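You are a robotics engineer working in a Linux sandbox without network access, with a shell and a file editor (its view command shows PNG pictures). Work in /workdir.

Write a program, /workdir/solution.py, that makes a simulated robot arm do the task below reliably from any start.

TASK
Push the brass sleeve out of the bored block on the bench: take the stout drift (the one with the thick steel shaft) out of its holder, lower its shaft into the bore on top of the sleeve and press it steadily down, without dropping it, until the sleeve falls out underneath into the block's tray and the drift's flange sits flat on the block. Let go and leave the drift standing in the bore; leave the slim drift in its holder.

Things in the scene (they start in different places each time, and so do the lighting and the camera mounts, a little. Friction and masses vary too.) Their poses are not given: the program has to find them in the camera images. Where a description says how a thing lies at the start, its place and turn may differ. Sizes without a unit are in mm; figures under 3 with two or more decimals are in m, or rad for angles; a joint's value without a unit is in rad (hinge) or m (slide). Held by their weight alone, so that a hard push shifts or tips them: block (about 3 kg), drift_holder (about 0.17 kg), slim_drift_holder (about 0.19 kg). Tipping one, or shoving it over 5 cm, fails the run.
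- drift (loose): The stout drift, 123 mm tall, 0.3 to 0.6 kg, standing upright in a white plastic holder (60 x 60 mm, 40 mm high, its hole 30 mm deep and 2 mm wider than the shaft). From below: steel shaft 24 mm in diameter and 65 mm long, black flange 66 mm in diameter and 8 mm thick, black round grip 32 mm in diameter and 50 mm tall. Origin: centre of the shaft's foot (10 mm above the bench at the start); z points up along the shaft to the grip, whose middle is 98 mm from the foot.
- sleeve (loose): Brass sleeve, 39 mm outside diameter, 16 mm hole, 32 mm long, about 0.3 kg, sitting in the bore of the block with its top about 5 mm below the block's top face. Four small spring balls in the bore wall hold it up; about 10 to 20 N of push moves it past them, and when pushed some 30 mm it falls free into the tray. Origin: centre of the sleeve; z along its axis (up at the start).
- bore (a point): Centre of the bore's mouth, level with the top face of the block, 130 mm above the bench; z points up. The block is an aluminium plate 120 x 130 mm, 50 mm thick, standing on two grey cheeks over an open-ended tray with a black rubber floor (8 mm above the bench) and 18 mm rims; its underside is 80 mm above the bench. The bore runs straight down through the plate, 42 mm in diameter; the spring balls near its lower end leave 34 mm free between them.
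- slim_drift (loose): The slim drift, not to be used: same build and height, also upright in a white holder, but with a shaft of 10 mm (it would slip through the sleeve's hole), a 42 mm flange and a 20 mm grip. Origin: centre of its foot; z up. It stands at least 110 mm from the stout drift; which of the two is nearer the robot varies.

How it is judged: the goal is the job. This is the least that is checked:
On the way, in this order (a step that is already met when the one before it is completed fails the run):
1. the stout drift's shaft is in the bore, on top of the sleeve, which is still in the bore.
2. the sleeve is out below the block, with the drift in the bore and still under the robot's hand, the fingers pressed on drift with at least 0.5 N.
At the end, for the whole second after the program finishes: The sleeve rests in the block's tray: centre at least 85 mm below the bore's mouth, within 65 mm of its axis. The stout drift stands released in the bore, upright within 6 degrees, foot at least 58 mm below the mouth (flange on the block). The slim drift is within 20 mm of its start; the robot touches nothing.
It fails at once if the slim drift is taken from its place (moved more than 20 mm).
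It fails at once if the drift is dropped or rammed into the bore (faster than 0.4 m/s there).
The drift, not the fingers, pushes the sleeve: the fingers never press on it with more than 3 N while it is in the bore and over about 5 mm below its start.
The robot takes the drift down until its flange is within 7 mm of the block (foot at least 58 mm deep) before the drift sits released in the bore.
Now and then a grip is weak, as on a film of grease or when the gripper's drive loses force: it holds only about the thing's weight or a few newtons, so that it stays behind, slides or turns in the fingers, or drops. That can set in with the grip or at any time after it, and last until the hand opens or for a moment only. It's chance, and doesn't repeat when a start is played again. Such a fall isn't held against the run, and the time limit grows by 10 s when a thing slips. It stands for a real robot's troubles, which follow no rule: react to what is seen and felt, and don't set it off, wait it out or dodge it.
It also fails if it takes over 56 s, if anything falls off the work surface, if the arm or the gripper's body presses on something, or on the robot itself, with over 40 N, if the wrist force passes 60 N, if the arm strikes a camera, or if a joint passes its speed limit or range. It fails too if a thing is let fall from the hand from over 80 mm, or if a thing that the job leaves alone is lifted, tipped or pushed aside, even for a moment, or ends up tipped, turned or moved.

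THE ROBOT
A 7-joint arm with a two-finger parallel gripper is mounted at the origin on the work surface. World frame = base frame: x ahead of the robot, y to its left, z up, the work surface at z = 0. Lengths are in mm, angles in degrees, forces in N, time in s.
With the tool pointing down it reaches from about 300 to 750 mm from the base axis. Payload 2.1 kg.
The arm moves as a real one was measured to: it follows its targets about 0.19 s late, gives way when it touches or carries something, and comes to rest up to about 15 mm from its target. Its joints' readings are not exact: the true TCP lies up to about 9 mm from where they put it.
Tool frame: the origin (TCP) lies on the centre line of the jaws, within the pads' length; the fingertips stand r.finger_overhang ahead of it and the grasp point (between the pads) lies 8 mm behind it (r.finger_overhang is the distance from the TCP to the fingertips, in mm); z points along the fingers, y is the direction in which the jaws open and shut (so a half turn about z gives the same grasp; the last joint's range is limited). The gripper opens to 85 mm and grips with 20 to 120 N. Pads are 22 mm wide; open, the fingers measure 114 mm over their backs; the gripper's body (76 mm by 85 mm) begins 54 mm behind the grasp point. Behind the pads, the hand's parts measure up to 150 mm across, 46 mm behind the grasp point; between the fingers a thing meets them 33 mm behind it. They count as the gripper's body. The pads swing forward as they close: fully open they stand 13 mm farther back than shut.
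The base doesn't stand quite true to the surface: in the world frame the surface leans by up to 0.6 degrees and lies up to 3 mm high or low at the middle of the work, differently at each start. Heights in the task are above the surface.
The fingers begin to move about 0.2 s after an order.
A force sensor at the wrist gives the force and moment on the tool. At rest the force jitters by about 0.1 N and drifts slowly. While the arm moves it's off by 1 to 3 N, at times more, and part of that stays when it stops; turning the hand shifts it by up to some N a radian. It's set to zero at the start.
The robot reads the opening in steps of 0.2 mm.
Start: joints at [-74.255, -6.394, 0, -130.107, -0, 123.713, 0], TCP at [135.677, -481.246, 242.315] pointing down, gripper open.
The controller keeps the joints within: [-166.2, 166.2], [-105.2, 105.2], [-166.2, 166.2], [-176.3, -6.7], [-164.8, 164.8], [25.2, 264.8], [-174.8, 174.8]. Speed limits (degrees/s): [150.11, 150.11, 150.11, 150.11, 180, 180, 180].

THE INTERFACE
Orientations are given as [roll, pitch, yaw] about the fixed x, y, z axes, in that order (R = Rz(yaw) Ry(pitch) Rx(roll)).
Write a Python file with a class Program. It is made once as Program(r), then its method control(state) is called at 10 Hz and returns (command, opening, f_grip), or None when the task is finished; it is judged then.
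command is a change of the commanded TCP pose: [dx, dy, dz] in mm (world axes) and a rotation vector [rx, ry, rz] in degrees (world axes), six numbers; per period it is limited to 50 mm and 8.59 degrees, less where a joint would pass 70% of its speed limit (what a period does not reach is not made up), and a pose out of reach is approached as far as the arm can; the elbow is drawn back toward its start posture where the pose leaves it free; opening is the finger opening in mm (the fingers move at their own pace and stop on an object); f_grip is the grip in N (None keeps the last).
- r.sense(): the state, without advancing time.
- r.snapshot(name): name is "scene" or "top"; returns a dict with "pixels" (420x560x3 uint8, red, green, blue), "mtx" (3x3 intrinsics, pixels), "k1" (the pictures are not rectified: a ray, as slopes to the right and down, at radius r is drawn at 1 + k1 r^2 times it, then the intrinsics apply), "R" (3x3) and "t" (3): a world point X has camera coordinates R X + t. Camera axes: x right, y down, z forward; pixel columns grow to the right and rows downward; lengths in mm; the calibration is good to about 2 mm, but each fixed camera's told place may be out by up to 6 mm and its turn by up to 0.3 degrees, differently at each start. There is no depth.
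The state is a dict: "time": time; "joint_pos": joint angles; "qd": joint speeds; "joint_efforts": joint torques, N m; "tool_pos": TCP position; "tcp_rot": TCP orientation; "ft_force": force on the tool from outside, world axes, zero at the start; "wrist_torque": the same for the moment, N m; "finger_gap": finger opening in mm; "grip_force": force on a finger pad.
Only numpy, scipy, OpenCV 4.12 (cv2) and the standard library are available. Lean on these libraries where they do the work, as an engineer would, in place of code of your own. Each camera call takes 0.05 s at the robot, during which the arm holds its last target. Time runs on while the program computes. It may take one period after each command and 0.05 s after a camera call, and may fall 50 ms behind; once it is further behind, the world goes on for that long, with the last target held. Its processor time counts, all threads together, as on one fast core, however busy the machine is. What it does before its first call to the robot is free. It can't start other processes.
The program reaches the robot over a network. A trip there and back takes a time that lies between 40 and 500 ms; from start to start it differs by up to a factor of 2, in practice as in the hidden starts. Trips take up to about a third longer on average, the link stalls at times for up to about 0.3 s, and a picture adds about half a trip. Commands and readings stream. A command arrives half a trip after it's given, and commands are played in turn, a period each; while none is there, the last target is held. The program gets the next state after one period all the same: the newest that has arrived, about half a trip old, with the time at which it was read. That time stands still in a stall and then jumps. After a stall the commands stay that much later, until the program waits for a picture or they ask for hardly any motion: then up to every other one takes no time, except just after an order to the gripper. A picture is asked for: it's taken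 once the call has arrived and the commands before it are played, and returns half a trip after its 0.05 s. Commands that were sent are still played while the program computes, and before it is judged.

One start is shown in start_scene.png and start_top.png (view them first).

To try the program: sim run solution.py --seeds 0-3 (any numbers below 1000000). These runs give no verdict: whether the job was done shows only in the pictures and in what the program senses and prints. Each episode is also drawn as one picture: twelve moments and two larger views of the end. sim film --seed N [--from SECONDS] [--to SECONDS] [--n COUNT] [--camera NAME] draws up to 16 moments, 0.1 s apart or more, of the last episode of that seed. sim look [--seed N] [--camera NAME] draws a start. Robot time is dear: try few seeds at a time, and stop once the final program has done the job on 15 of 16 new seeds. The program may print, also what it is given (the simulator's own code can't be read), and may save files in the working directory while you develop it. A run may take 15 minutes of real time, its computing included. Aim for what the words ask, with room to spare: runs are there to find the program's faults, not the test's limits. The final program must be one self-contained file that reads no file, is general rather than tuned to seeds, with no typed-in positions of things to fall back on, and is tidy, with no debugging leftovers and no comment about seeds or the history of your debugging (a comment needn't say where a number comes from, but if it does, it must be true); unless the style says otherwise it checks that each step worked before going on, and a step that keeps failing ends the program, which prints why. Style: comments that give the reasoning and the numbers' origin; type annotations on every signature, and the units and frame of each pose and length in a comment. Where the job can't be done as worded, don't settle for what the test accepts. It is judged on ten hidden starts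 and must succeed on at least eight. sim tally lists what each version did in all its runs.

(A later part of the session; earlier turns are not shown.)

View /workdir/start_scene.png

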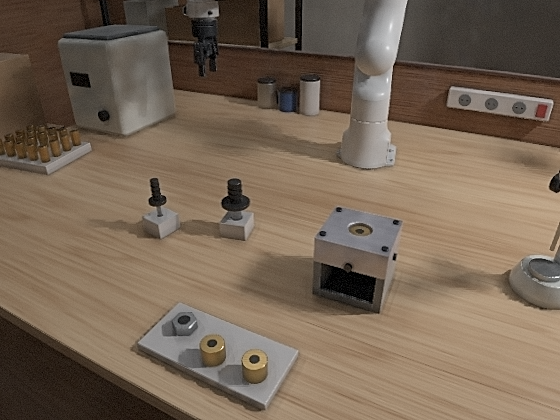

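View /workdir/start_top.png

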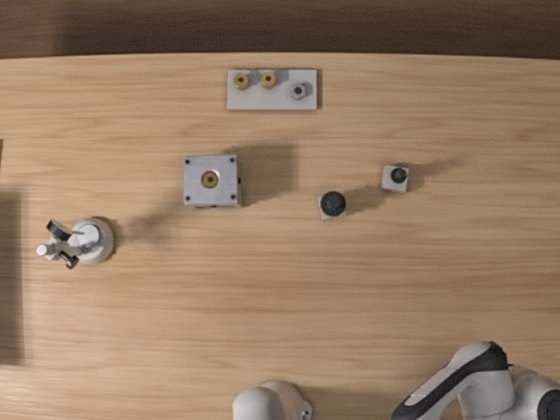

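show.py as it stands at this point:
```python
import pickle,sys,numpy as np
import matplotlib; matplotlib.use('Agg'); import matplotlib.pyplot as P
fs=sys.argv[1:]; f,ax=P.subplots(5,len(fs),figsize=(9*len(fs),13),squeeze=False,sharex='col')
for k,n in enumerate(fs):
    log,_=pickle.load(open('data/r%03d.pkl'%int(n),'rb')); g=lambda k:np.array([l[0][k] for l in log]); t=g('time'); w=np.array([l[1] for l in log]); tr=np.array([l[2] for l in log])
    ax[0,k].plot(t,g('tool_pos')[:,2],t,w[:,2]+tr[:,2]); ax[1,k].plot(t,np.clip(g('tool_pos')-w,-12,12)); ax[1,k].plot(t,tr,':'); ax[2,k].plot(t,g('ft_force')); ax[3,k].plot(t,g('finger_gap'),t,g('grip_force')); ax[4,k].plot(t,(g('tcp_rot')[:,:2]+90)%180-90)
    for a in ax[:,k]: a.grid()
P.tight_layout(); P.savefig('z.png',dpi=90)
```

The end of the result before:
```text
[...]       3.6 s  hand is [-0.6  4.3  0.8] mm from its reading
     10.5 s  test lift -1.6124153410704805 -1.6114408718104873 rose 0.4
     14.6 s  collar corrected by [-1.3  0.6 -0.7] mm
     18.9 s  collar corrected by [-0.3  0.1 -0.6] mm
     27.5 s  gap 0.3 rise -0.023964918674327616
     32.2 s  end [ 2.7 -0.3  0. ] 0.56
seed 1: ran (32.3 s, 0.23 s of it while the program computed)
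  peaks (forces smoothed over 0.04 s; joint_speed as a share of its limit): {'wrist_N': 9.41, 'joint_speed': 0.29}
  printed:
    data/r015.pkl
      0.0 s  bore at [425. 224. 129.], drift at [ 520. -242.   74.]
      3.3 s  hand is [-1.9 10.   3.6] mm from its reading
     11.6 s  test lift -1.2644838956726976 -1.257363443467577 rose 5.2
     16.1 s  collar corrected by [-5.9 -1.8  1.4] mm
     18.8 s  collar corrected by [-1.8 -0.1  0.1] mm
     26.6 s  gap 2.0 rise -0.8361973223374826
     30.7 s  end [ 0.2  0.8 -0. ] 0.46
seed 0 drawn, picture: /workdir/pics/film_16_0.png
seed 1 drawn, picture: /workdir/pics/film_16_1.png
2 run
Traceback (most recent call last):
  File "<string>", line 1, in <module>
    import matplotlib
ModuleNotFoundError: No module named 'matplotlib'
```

View /workdir/pics/film_16_0.png

```bash
cd /workdir; cat > show.py <<'E'
import pickle,sys,numpy as np
np.set_printoptions(precision=1,suppress=True,linewidth=200,formatter={'float':lambda x:'%6.1f'%x})
log,_=pickle.load(open('data/r%03d.pkl'%int(sys.argv[1]),'rb')); a,b,k=map(float,sys.argv[2:5])
for st,w,tr,op in log[::int(k)]:
    if a<=st['time']<=b: print('%5.2f z%6.1f'%(st['time'],st['tool_pos'][2]),'err',st['tool_pos']-w,'trim',tr,'F',st['ft_force'],'rp',(st['tcp_rot'][:2]+90)%180-90,'%.0f %.1f %.0f'%(op,st['finger_gap'],st['grip_force']))
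E
python3 show.py 14 3 40 2
```

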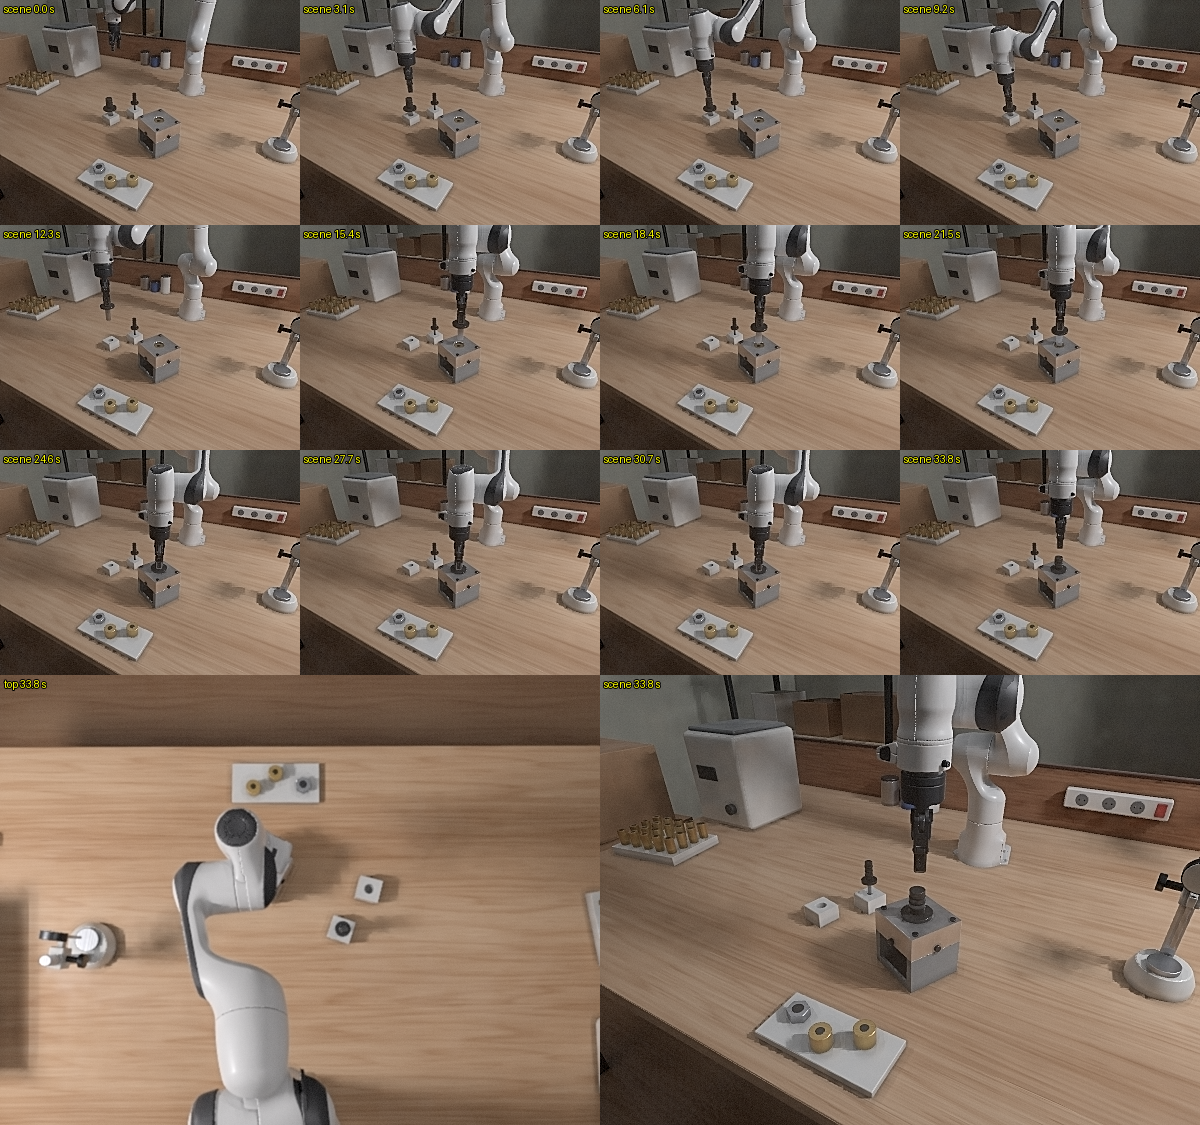

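```text
 3.16 z 183.9 err [  -2.5    4.1   -2.6] trim [   0.0    0.0    0.0] F [  -0.5   -0.0   -0.5] rp [   0.8    0.0] 85 85.1 0
 3.36 z 184.1 err [  -2.6    1.7   -2.4] trim [   0.0    0.0    0.0] F [  -0.5   -0.2   -0.1] rp [   0.6   -0.1] 85 85.1 0
 3.56 z 183.8 err [  -2.7    1.8    1.1] trim [   0.0    0.0    0.0] F [  -0.5    0.0   -0.1] rp [   0.4   -0.2] 85 85.1 0
 4.18 z 183.5 err [  -3.2    4.2   19.0] trim [   0.0    0.0    0.0] F [  -0.4    0.1   -0.1] rp [   0.1   -0.3] 85 85.1 0
 4.38 z 180.7 err [  -4.4    4.0   20.0] trim [   0.0    0.0    0.0] F [  -1.0    0.7    0.4] rp [  -0.1   -0.1] 85 85.1 0
 4.57 z 168.4 err [  -5.4    2.5    7.7] trim [   0.0    0.0    0.0] F [   0.1    0.3   -0.6] rp [  -0.3    0.5] 85 85.1 0
 4.78 z 158.5 err [  -5.4    1.4   -2.2] trim [   0.0    0.0    0.0] F [  -0.6   -0.3   -0.4] rp [  -0.4    0.8] 85 85.1 0
 4.98 z 158.0 err [  -5.2    1.3   -2.7] trim [   0.8   -0.2    0.4] F [  -0.3    0.2   -0.1] rp [  -0.5    0.7] 85 85.1 0
 5.18 z 157.8 err [  -5.2    1.0   -3.0] trim [   2.3   -0.5    1.3] F [  -0.4   -0.1   -0.2] rp [  -0.7    0.6] 85 85.1 0
 5.38 z 158.1 err [  -4.9    0.4   -2.6] trim [   3.9   -0.7    2.1] F [  -0.4    0.2   -0.0] rp [  -0.8    0.5] 85 85.1 0
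 5.58 z 159.4 err [  -3.5   -0.3   -0.4] trim [   5.0   -0.7    2.4] F [  -0.5    0.1    0.1] rp [  -0.9    0.2] 85 85.1 0
 5.77 z 160.7 err [  -2.0   -0.7    7.5] trim [   5.7   -0.5    2.4] F [  -0.2   -0.1   -0.0] rp [  -0.8    0.1] 85 85.1 0
 5.98 z 160.9 err [  -1.3   -0.4   19.5] trim [   6.1   -0.3    2.4] F [  -0.3    0.2    0.3] rp [  -0.8    0.0] 85 85.1 0
 6.17 z 156.8 err [  -1.4    0.1   29.6] trim [   6.6   -0.3    2.4] F [  -0.8   -0.0    0.9] rp [  -0.9    0.2] 85 85.1 0
 6.38 z 146.1 err [   0.3   -0.2   32.5] trim [   6.6   -0.3    2.4] F [  -0.1   -0.0    0.1] rp [  -0.9    0.3] 85 85.1 0
 6.58 z 131.5 err [   2.2   -0.6   27.3] trim [   6.1   -0.2    2.4] F [  -1.0   -0.3    0.0] rp [  -0.9    0.4] 85 85.1 0
 6.78 z 116.8 err [   3.3   -0.9   16.1] trim [   5.2    0.1    2.4] F [  -0.6   -0.3   -0.3] rp [  -0.8    0.4] 85 85.1 0
 6.97 z 107.4 err [   3.1   -0.9    6.6] trim [   5.2    0.1    2.4] F [  -0.4   -0.0   -0.0] rp [  -0.9    0.5] 85 85.1 0
 7.17 z 103.1 err [   2.7   -0.8    2.4] trim [   5.2    0.1    2.4] F [  -0.5    0.3   -0.0] rp [  -0.9    0.5] 85 85.1 0
 7.38 z 103.0 err [   2.8   -0.8    2.3] trim [   4.8    0.2    2.1] F [  -0.3    0.0    0.1] rp [  -0.9    0.5] 85 85.1 0
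 7.57 z 102.9 err [   2.8   -0.7    2.2] trim [   3.9    0.4    1.4] F [  -0.3    0.1    0.1] rp [  -0.9    0.4] 85 85.1 0
 7.78 z 102.8 err [   2.8   -0.7    2.1] trim [   3.1    0.6    0.8] F [  -0.3    0.2    0.1] rp [  -0.9    0.4] 85 85.1 0
 7.98 z 102.1 err [   2.3   -0.7    1.4] trim [   2.3    0.8    0.3] F [  -0.5   -0.0    0.0] rp [  -0.9    0.4] 85 85.1 0
 8.18 z 101.1 err [   1.6   -0.5    0.4] trim [   1.8    1.0    0.1] F [  -0.3    0.2    0.1] rp [  -0.9    0.5] 85 85.1 0
 8.38 z 100.3 err [   1.0   -0.4   -0.4] trim [   1.8    1.0    0.1] F [  -0.4   -0.1   -0.0] rp [  -0.9    0.5] 0 85.1 0
 8.57 z  99.8 err [   0.7   -0.3   -0.9] trim [   1.8    1.0    0.1] F [  -0.3    0.0   -0.0] rp [  -0.9    0.5] 0 85.1 0
 8.77 z  99.8 err [   0.6   -0.2   -1.0] trim [   1.8    1.0    0.1] F [  -0.3    0.1    0.1] rp [  -0.9    0.5] 0 63.3 0
 8.97 z  99.7 err [   0.6   -0.5   -1.0] trim [   1.8    1.0    0.1] F [  -3.2   -1.4    7.6] rp [  -0.9    0.5] 0 31.7 15
 9.17 z 100.1 err [   0.5   -1.1   -0.6] trim [   1.8    1.0    0.1] F [  -0.9   -0.2    1.1] rp [  -0.9    0.4] 0 30.2 99
 9.58 z 100.1 err [   0.5   -1.0   -5.1] trim [   1.6    1.3    0.1] F [  -1.0   -0.1    2.2] rp [  -0.9    0.4] 0 30.2 99
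 9.79 z 100.1 err [   0.5   -1.0  -14.1] trim [   1.5    1.6    0.1] F [  -1.0   -0.1    2.3] rp [  -0.9    0.4] 0 30.2 99
10.00 z 100.2 err [   0.6   -1.0  -18.4] trim [   1.3    1.9    0.1] F [  -0.8   -0.3   -1.8] rp [  -0.9    0.4] 0 30.2 99
10.18 z 100.4 err [   0.7   -0.9  -18.2] trim [   1.3    1.9    0.1] F [  -0.8   -0.2   -5.1] rp [  -0.9    0.4] 0 30.2 99
10.38 z 100.5 err [   0.8   -0.8  -18.2] trim [   1.3    1.9    0.1] F [  -0.8   -0.3   -5.5] rp [  -0.9    0.4] 0 30.2 99
10.82 z 100.5 err [   0.8   -0.7  -26.2] trim [   1.0    2.1    0.1] F [  -0.8   -0.3   -5.5] rp [  -0.9    0.4] 0 30.2 99
11.03 z 100.8 err [   1.0   -0.8  -48.0] trim [   0.8    2.4    0.1] F [  -0.8   -0.3   -5.8] rp [  -0.9    0.3] 0 30.2 99
11.23 z 107.1 err [   2.0   -0.8  -73.0] trim [   0.2    2.6    0.1] F [  -0.9    0.7   -6.4] rp [  -0.7    0.1] 0 30.2 99
11.43 z 127.1 err [   1.8   -0.3  -86.2] trim [  -0.3    2.7    0.1] F [  -0.4   -1.3   -8.1] rp [  -0.7   -0.0] 0 30.2 99
11.62 z 159.4 err [   1.8   -0.4  -81.5] trim [  -0.9    2.8    0.1] F [  -0.9   -0.7   -5.4] rp [  -0.8   -0.2] 0 30.2 99
11.83 z 197.9 err [   1.0   -0.5  -58.5] trim [  -1.2    3.0    0.1] F [  -1.1   -0.6   -5.2] rp [  -0.8   -0.3] 0 30.2 99
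12.03 z 224.6 err [  -0.1   -0.2  -33.9] trim [  -1.3    3.0    0.1] F [  -0.3   -0.5   -5.3] rp [  -0.8   -0.4] 0 30.2 99
12.22 z 239.5 err [  -0.7    0.0  -18.9] trim [  -1.1    3.0    0.1] F [  -0.4    0.0   -4.4] rp [  -0.8   -0.4] 0 30.2 99
12.43 z 241.8 err [  -3.1  -12.2  -16.7] trim [  -1.1    3.0    0.1] F [  -0.6    0.3   -5.5] rp [  -0.8   -0.3] 0 30.2 99
12.61 z 241.7 err [  -8.9  -46.8  -16.8] trim [  -1.1    3.0    0.1] F [  -0.6    0.2   -5.5] rp [  -0.9   -0.3] 0 30.2 99
12.82 z 241.6 err [ -14.0  -89.2  -16.9] trim [  -1.1    3.0    0.1] F [  -1.0   -1.2   -5.6] rp [  -0.7   -0.2] 0 30.2 99
13.02 z 241.0 err [ -14.4 -118.4  -17.5] trim [  -1.1    3.0    0.1] F [   0.3   -2.9   -6.0] rp [  -0.7   -0.0] 0 30.2 99
13.22 z 240.8 err [ -12.7 -119.7  -17.6] trim [  -1.1    3.0    0.1] F [  -0.7   -0.7   -4.6] rp [  -0.6    0.2] 0 30.2 99
13.42 z 241.8 err [ -10.8 -100.2  -16.6] trim [  -1.1    3.0    0.1] F [   0.9    1.2   -5.0] rp [  -0.5    0.3] 0 30.2 99
13.62 z 242.2 err [ -10.0  -62.9  -16.2] trim [  -1.1    3.0    0.1] F [  -1.2    1.2   -6.4] rp [  -0.4    0.4] 0 30.2 99
13.82 z 243.5 err [ -10.1  -21.5  -15.0] trim [  -1.1    3.0    0.1] F [  -1.6    0.7   -5.7] rp [  -0.2    0.4] 0 30.2 99
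14.03 z 245.1 err [  -7.9    1.8  -13.4] trim [  -1.1    3.0    0.1] F [  -0.9    0.8   -5.3] rp [   0.1    0.4] 0 30.2 99
14.22 z 244.4 err [  -6.2    5.3  -14.1] trim [  -1.1    3.0    0.1] F [   0.0    0.6   -5.6] rp [   0.1    0.4] 0 30.2 99
14.43 z 243.8 err [  -5.6    2.3  -14.7] trim [  -1.1    3.0    0.1] F [  -0.1   -0.0   -5.9] rp [   0.0    0.4] 0 30.2 99
14.62 z 243.9 err [  -5.5    1.9  -13.0] trim [  -0.3    2.8    0.1] F [  -0.2   -0.0   -5.5] rp [  -0.0    0.3] 0 30.2 99
15.24 z 243.9 err [  -6.0    2.4   -2.9] trim [   1.5    2.0    0.1] F [  -0.1    0.2   -5.5] rp [  -0.1    0.2] 0 30.2 99
15.44 z 242.4 err [  -6.8    2.1    5.8] trim [   3.5    1.4    0.1] F [   0.0    0.1   -4.9] rp [  -0.2    0.2] 0 30.2 99
15.64 z 234.7 err [  -8.0    1.0   -0.4] trim [   4.6    1.1    0.1] F [   0.6   -0.4   -5.2] rp [  -0.9    0.5] 0 30.2 99
15.84 z 224.4 err [  -8.1   -0.1  -10.7] trim [   4.6    1.1    0.1] F [   0.1    0.4   -5.9] rp [  -1.5    0.8] 0 30.2 99
16.05 z 221.4 err [  -6.3   -0.5  -13.7] trim [   4.6    1.1    0.1] F [   0.1   -0.1   -5.5] rp [  -1.6    0.8] 0 30.2 99
16.23 z 222.3 err [  -5.4   -0.4  -12.8] trim [   4.6    1.1    0.1] F [  -0.1    0.2   -5.4] rp [  -1.5    0.7] 0 30.2 99
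16.40 z 222.3 err [  -5.4   -0.4  -12.8] trim [   6.2    1.3    3.9] F [  -0.4    0.1   -5.4] rp [  -1.5    0.6] 0 30.2 99
16.65 z 222.5 err [  -5.0   -0.7  -12.6] trim [   7.7    1.5    7.7] F [  -0.3    0.1   -5.6] rp [  -1.5    0.6] 0 30.2 99
16.82 z 224.9 err [  -2.8   -0.6  -10.2] trim [   8.8    1.6   11.0] F [   0.0    0.5   -5.2] rp [  -1.3    0.4] 0 30.2 99
17.04 z 229.0 err [   0.8   -0.4   -6.1] trim [   8.8    1.8   13.1] F [  -0.2   -0.3   -5.0] rp [  -0.8    0.2] 0 30.2 99
17.23 z 231.8 err [   3.2   -0.2   -3.3] trim [   8.0    1.9   14.3] F [  -0.0   -0.1   -5.5] rp [  -0.5    0.0] 0 30.2 99
17.43 z 233.3 err [   4.6   -0.1   -1.8] trim [   6.6    1.9   14.9] F [  -0.2   -0.1   -5.8] rp [  -0.3   -0.1] 0 30.2 99
17.63 z 233.6 err [   4.9    0.0   -1.5] trim [   5.2    1.9   15.3] F [  -0.2    0.1   -5.8] rp [  -0.3   -0.2] 0 30.2 99
17.85 z 233.6 err [   4.9    0.0   -1.5] trim [   3.7    1.9   15.8] F [  -0.3    0.1   -5.8] rp [  -0.3   -0.2] 0 30.2 99
18.05 z 233.5 err [   4.7    0.1   -1.6] trim [   2.3    1.8   16.2] F [  -0.2    0.0   -5.5] rp [  -0.3   -0.2] 0 30.2 99
18.24 z 233.5 err [   4.5    0.1   -1.6] trim [   0.9    1.8   16.7] F [  -0.3   -0.1   -5.7] rp [  -0.4   -0.2] 0 30.2 99
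18.38 z 233.4 err [   4.4    0.1   -1.7] trim [  -0.4    1.8   17.2] F [  -0.2    0.1   -5.5] rp [  -0.4   -0.2] 0 30.2 99
18.65 z 233.3 err [   4.2    0.1   -1.8] trim [  -1.7    1.8   17.8] F [  -0.2    0.1   -5.7] rp [  -0.5   -0.3] 0 30.2 99
18.85 z 233.3 err [   3.7   -0.1   -0.7] trim [  -2.8    1.8   18.0] F [  -0.2    0.1   -5.6] rp [  -0.5   -0.3] 0 30.2 99
19.51 z 235.1 err [   3.0   -0.1    4.7] trim [  -3.7    1.8   18.0] F [  -0.1    0.1   -5.6] rp [  -0.6   -0.3] 0 30.2 99
19.71 z 234.8 err [   2.8   -0.1    8.0] trim [  -4.6    1.8   18.0] F [  -0.1    0.1   -5.3] rp [  -0.6   -0.3] 0 30.2 99
19.93 z 232.0 err [   0.4   -0.2    8.9] trim [  -4.9    1.9   18.0] F [  -0.2    0.0   -5.2] rp [  -0.9   -0.2] 0 30.2 99
20.12 z 228.8 err [  -2.4   -0.4    9.3] trim [  -4.4    2.0   18.0] F [  -0.0   -0.1   -5.3] rp [  -1.3   -0.1] 0 30.2 99
20.32 z 226.2 err [  -4.7   -0.6   10.2] trim [  -3.2    2.1   18.0] F [   0.1    0.2   -5.6] rp [  -1.6    0.0] 0 30.2 99
20.53 z 224.1 err [  -6.6   -0.8   11.7] trim [  -1.3    2.4   18.0] F [  -0.0    0.1   -5.4] rp [  -1.9    0.1] 0 30.2 99
20.73 z 222.5 err [  -7.4   -0.9   13.7] trim [   0.9    2.6   18.0] F [  -0.2    0.2   -5.8] rp [  -1.9    0.1] 0 30.2 99
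20.92 z 221.1 err [  -7.2   -0.9   15.9] trim [   3.1    2.9   18.0] F [  -0.7    0.1   -3.5] rp [  -1.8    0.1] 0 30.2 99
21.13 z 219.6 err [  -5.5   -0.7   18.0] trim [   4.9    3.1   18.0] F [   0.3    0.6   -4.6] rp [  -1.6   -0.0] 0 30.2 99
21.33 z 215.4 err [  -4.6   -0.5   17.4] trim [   6.3    3.3   18.0] F [  -0.7    0.3   -1.2] rp [  -1.7    0.0] 0 30.2 99
21.51 z 215.3 err [  -4.2   -0.4   21.0] trim [   7.5    3.4   18.0] F [  -1.3    0.3   -0.6] rp [  -1.6   -0.0] 0 30.2 99
21.73 z 215.1 err [  -3.4   -0.3   24.4] trim [   8.6    3.5   18.0] F [  -1.6    0.2    1.7] rp [  -1.5   -0.1] 0 30.2 99
21.91 z 215.0 err [  -2.9   -0.3   27.8] trim [   9.5    3.6   18.0] F [  -2.1    0.1    3.8] rp [  -1.4   -0.1] 0 30.2 100
22.12 z 214.8 err [  -2.3   -0.2   31.2] trim [  10.3    3.7   18.0] F [  -2.6   -0.0    5.5] rp [  -1.3   -0.2] 0 30.2 100
22.15 z 214.8 err [  -2.2   -0.2   33.0] trim [  10.9    3.7   18.0] F [  -2.7    0.2    5.6] rp [  -1.3   -0.2] 0 30.2 100
22.52 z 201.7 err [   0.4    0.3   23.6] trim [  11.0    3.6   18.0] F [  -0.6    0.6   -3.6] rp [  -1.5   -0.1] 0 30.2 99
22.73 z 190.3 err [   1.6    0.2   15.7] trim [  10.6    3.6   18.0] F [  -0.5    0.0   -4.6] rp [  -1.8    0.1] 0 30.2 99
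22.93 z 187.0 err [   2.3    0.2   16.0] trim [   9.9    3.5   18.0] F [  -0.3    0.5   -4.8] rp [  -1.8    0.1] 0 30.2 99
23.11 z 185.5 err [   2.9    0.3   18.1] trim [   9.1    3.4   18.0] F [  -0.4    0.3   -4.9] rp [  -1.8    0.1] 0 30.2 99
23.32 z 182.4 err [   3.7    0.3   18.7] trim [   8.0    3.3   18.0] F [  -0.3    0.4   -5.0] rp [  -1.8    0.1] 0 30.2 99
23.52 z 178.4 err [   3.8    0.3   18.2] trim [   6.9    3.2   18.0] F [   0.4    0.7   -5.9] rp [  -1.8    0.1] 0 30.0 99
23.73 z 174.3 err [   3.2    0.3   17.7] trim [   5.9    3.1   18.0] F [  -0.2    0.2   -5.2] rp [  -1.8    0.1] 0 30.0 99
23.93 z 170.8 err [   2.1    0.2   17.8] trim [   5.1    3.1   18.0] F [   0.2   -0.1   -5.5] rp [  -1.8    0.1] 0 30.0 99
24.06 z 168.5 err [   1.3    0.1   19.2] trim [   4.7    3.0   18.0] F [  -0.2    0.4   -5.8] rp [  -1.8    0.1] 0 30.0 99
24.31 z 164.1 err [  -0.0    0.0   16.2] trim [   4.5    3.0   18.0] F [   0.0   -0.0   -5.4] rp [  -1.8    0.1] 0 30.0 99
24.50 z 161.0 err [  -0.8   -0.0   15.9] trim [   4.7    3.0   18.0] F [  -0.3   -0.1   -5.4] rp [  -1.8    0.1] 0 30.0 99
24.73 z 158.0 err [  -1.2   -0.1   15.2] trim [   5.0    3.0   18.0] F [  -1.7   -0.0   -1.9] rp [  -1.8    0.1] 0 30.0 100
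24.93 z 157.9 err [  -0.7   -0.1   17.7] trim [   5.3    3.1   18.0] F [  -0.7    0.3   -3.5] rp [  -1.7    0.1] 0 30.0 100
25.12 z 157.8 err [  -0.3   -0.0   19.7] trim [   5.4    3.1   18.0] F [  -0.9    0.0   -2.1] rp [  -1.6    0.0] 0 30.0 100
25.32 z 157.7 err [   0.1   -0.0   21.5] trim [   5.4    3.1   18.0] F [  -1.1    0.0   -1.1] rp [  -1.5   -0.0] 0 30.0 100
25.53 z 157.6 err [   0.6    0.0   22.9] trim [   5.2    3.1   18.0] F [  -1.3   -0.0    0.2] rp [  -1.3   -0.1] 0 30.0 100
25.73 z 157.5 err [   1.0    0.0   24.1] trim [   5.0    3.1   18.0] F [  -1.7   -0.0    1.4] rp [  -1.2   -0.1] 0 30.0 100
25.78 z 157.5 err [   1.1    0.0   24.7] trim [   4.6    3.1   18.0] F [  -1.5    0.1    1.6] rp [  -1.2   -0.1] 0 30.0 100
26.12 z 157.4 err [   1.6    0.0   25.4] trim [   4.2    3.1   18.0] F [  -1.7   -0.2    3.2] rp [  -1.1   -0.2] 0 30.0 100
26.32 z 157.3 err [   1.9    0.0   26.1] trim [   3.6    3.1   18.0] F [  -2.1   -0.2    3.9] rp [  -1.0   -0.2] 0 30.0 100
26.52 z 157.3 err [   2.0    0.0   26.9] trim [   3.0    3.0   18.0] F [  -2.2   -0.1    4.4] rp [  -1.0   -0.2] 0 30.0 100
26.73 z 157.2 err [   2.2    0.0   27.6] trim [   2.4    3.0   18.0] F [  -2.3   -0.3    5.1] rp [  -0.9   -0.2] 0 30.0 100
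26.92 z 157.2 err [   2.3    0.0   28.4] trim [   1.7    3.0   18.0] F [  -2.5   -0.3    5.8] rp [  -0.9   -0.3] 0 30.0 100
27.13 z 157.1 err [   2.5    0.0   28.3] trim [   1.4    3.0   18.0] F [  -2.5   -0.4    6.7] rp [  -0.8   -0.3] 0 30.0 101
27.33 z 157.1 err [   2.7    0.1   28.3] trim [   1.4    3.0   18.0] F [  -2.7   -0.3    7.3] rp [  -0.8   -0.3] 0 30.0 101
27.52 z 157.0 err [   2.9    0.1   27.2] trim [   1.4    3.0   18.0] F [  -2.7   -0.4    8.1] rp [  -0.7   -0.3] 0 30.0 101
27.96 z 157.0 err [   2.9    0.1   25.2] trim [   1.4    3.0   18.0] F [  -2.8   -0.5    8.1] rp [  -0.7   -0.3] 0 30.0 101
28.16 z 157.0 err [   2.9    0.1   23.2] trim [   1.4    3.0   18.0] F [  -2.7   -0.4    7.8] rp [  -0.7   -0.3] 0 30.0 101
28.35 z 157.1 err [   2.9    0.1   21.3] trim [   1.4    3.0   18.0] F [  -2.4   -0.4    6.7] rp [  -0.7   -0.3] 0 30.0 101
28.42 z 157.1 err [   2.9    0.1   19.3] trim [   1.4    3.0   18.0] F [  -2.4   -0.3    6.6] rp [  -0.7   -0.3] 0 30.0 101
28.75 z 157.1 err [   2.9    0.1   17.3] trim [   1.4    3.0   18.0] F [  -2.0   -0.3    5.2] rp [  -0.7   -0.3] 0 30.0 101
28.95 z 157.2 err [   2.9    0.1   15.3] trim [   1.4    3.0   18.0] F [  -1.7   -0.2    4.5] rp [  -0.7   -0.3] 0 30.0 101
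29.15 z 157.2 err [   3.0    0.1   13.4] trim [   1.4    3.0   18.0] F [  -1.4   -0.3    3.5] rp [  -0.7   -0.3] 0 30.0 101
29.35 z 157.2 err [   3.0    0.1   11.4] trim [   1.4    3.0   18.0] F [  -1.1   -0.1    2.7] rp [  -0.7   -0.3] 0 30.0 101
29.55 z 157.3 err [   3.0    0.1   11.5] trim [   1.4    3.0   18.0] F [  -0.9   -0.1    1.5] rp [  -0.7   -0.3] 85 30.0 101
29.74 z 157.3 err [   3.0    0.1   11.5] trim [   1.4    3.0   18.0] F [  -0.6   -0.0    0.7] rp [  -0.7   -0.3] 85 30.0 100
29.96 z 157.2 err [   2.8    0.1   11.3] trim [   1.4    3.0   18.0] F [   0.1    0.4   -0.7] rp [  -0.7   -0.3] 85 33.7 0
30.15 z 157.1 err [   2.8    0.4   11.3] trim [   1.4    3.0   18.0] F [  -0.3    0.1    0.2] rp [  -0.7   -0.3] 85 61.9 0
30.35 z 157.1 err [   2.7    0.5   11.3] trim [   1.4    3.0   18.0] F [  -0.0    0.2    0.0] rp [  -0.7   -0.3] 85 84.9 0
30.55 z 157.1 err [   2.7    0.4    9.8] trim [   1.0    3.0   18.0] F [  -0.1   -0.0    0.1] rp [  -0.7   -0.3] 85 85.1 0
30.75 z 157.1 err [   2.8    0.4   -1.9] trim [   0.1    2.8   18.0] F [  -0.1    0.2    0.2] rp [  -0.7   -0.3] 85 85.1 0
30.96 z 157.5 err [   2.9    0.4  -21.7] trim [  -0.7    2.7   18.0] F [  -0.3    0.0    0.3] rp [  -0.7   -0.4] 85 85.1 0
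31.13 z 162.4 err [   4.3    0.5  -40.0] trim [  -1.8    2.6   18.0] F [   0.1   -0.3   -0.2] rp [  -0.3   -0.5] 85 85.1 0
31.33 z 178.1 err [   4.2    0.2  -44.5] trim [  -3.2    2.5   18.0] F [  -0.3    0.2    0.3] rp [   0.1   -0.7] 85 85.1 0
31.56 z 205.7 err [   3.1   -0.1  -28.6] trim [  -4.2    2.5   18.0] F [  -0.0   -0.1    0.1] rp [   0.2   -0.8] 85 85.1 0
31.76 z 228.8 err [   1.5   -0.4   -7.0] trim [  -4.5    2.5   18.0] F [  -0.2    1.1    1.0] rp [   0.3   -0.9] 85 85.1 0
31.82 z 234.2 err [   1.0   -0.5   -1.7] trim [  -4.5    2.5   18.0] F [   0.7    0.5    0.5] rp [   0.3   -0.9] 85 85.1 0
32.15 z 247.2 err [  -0.6   -0.5   11.4] trim [  -4.5    2.5   18.0] F [  -0.1    0.2    0.3] rp [   0.3   -1.0] 85 85.1 0
```

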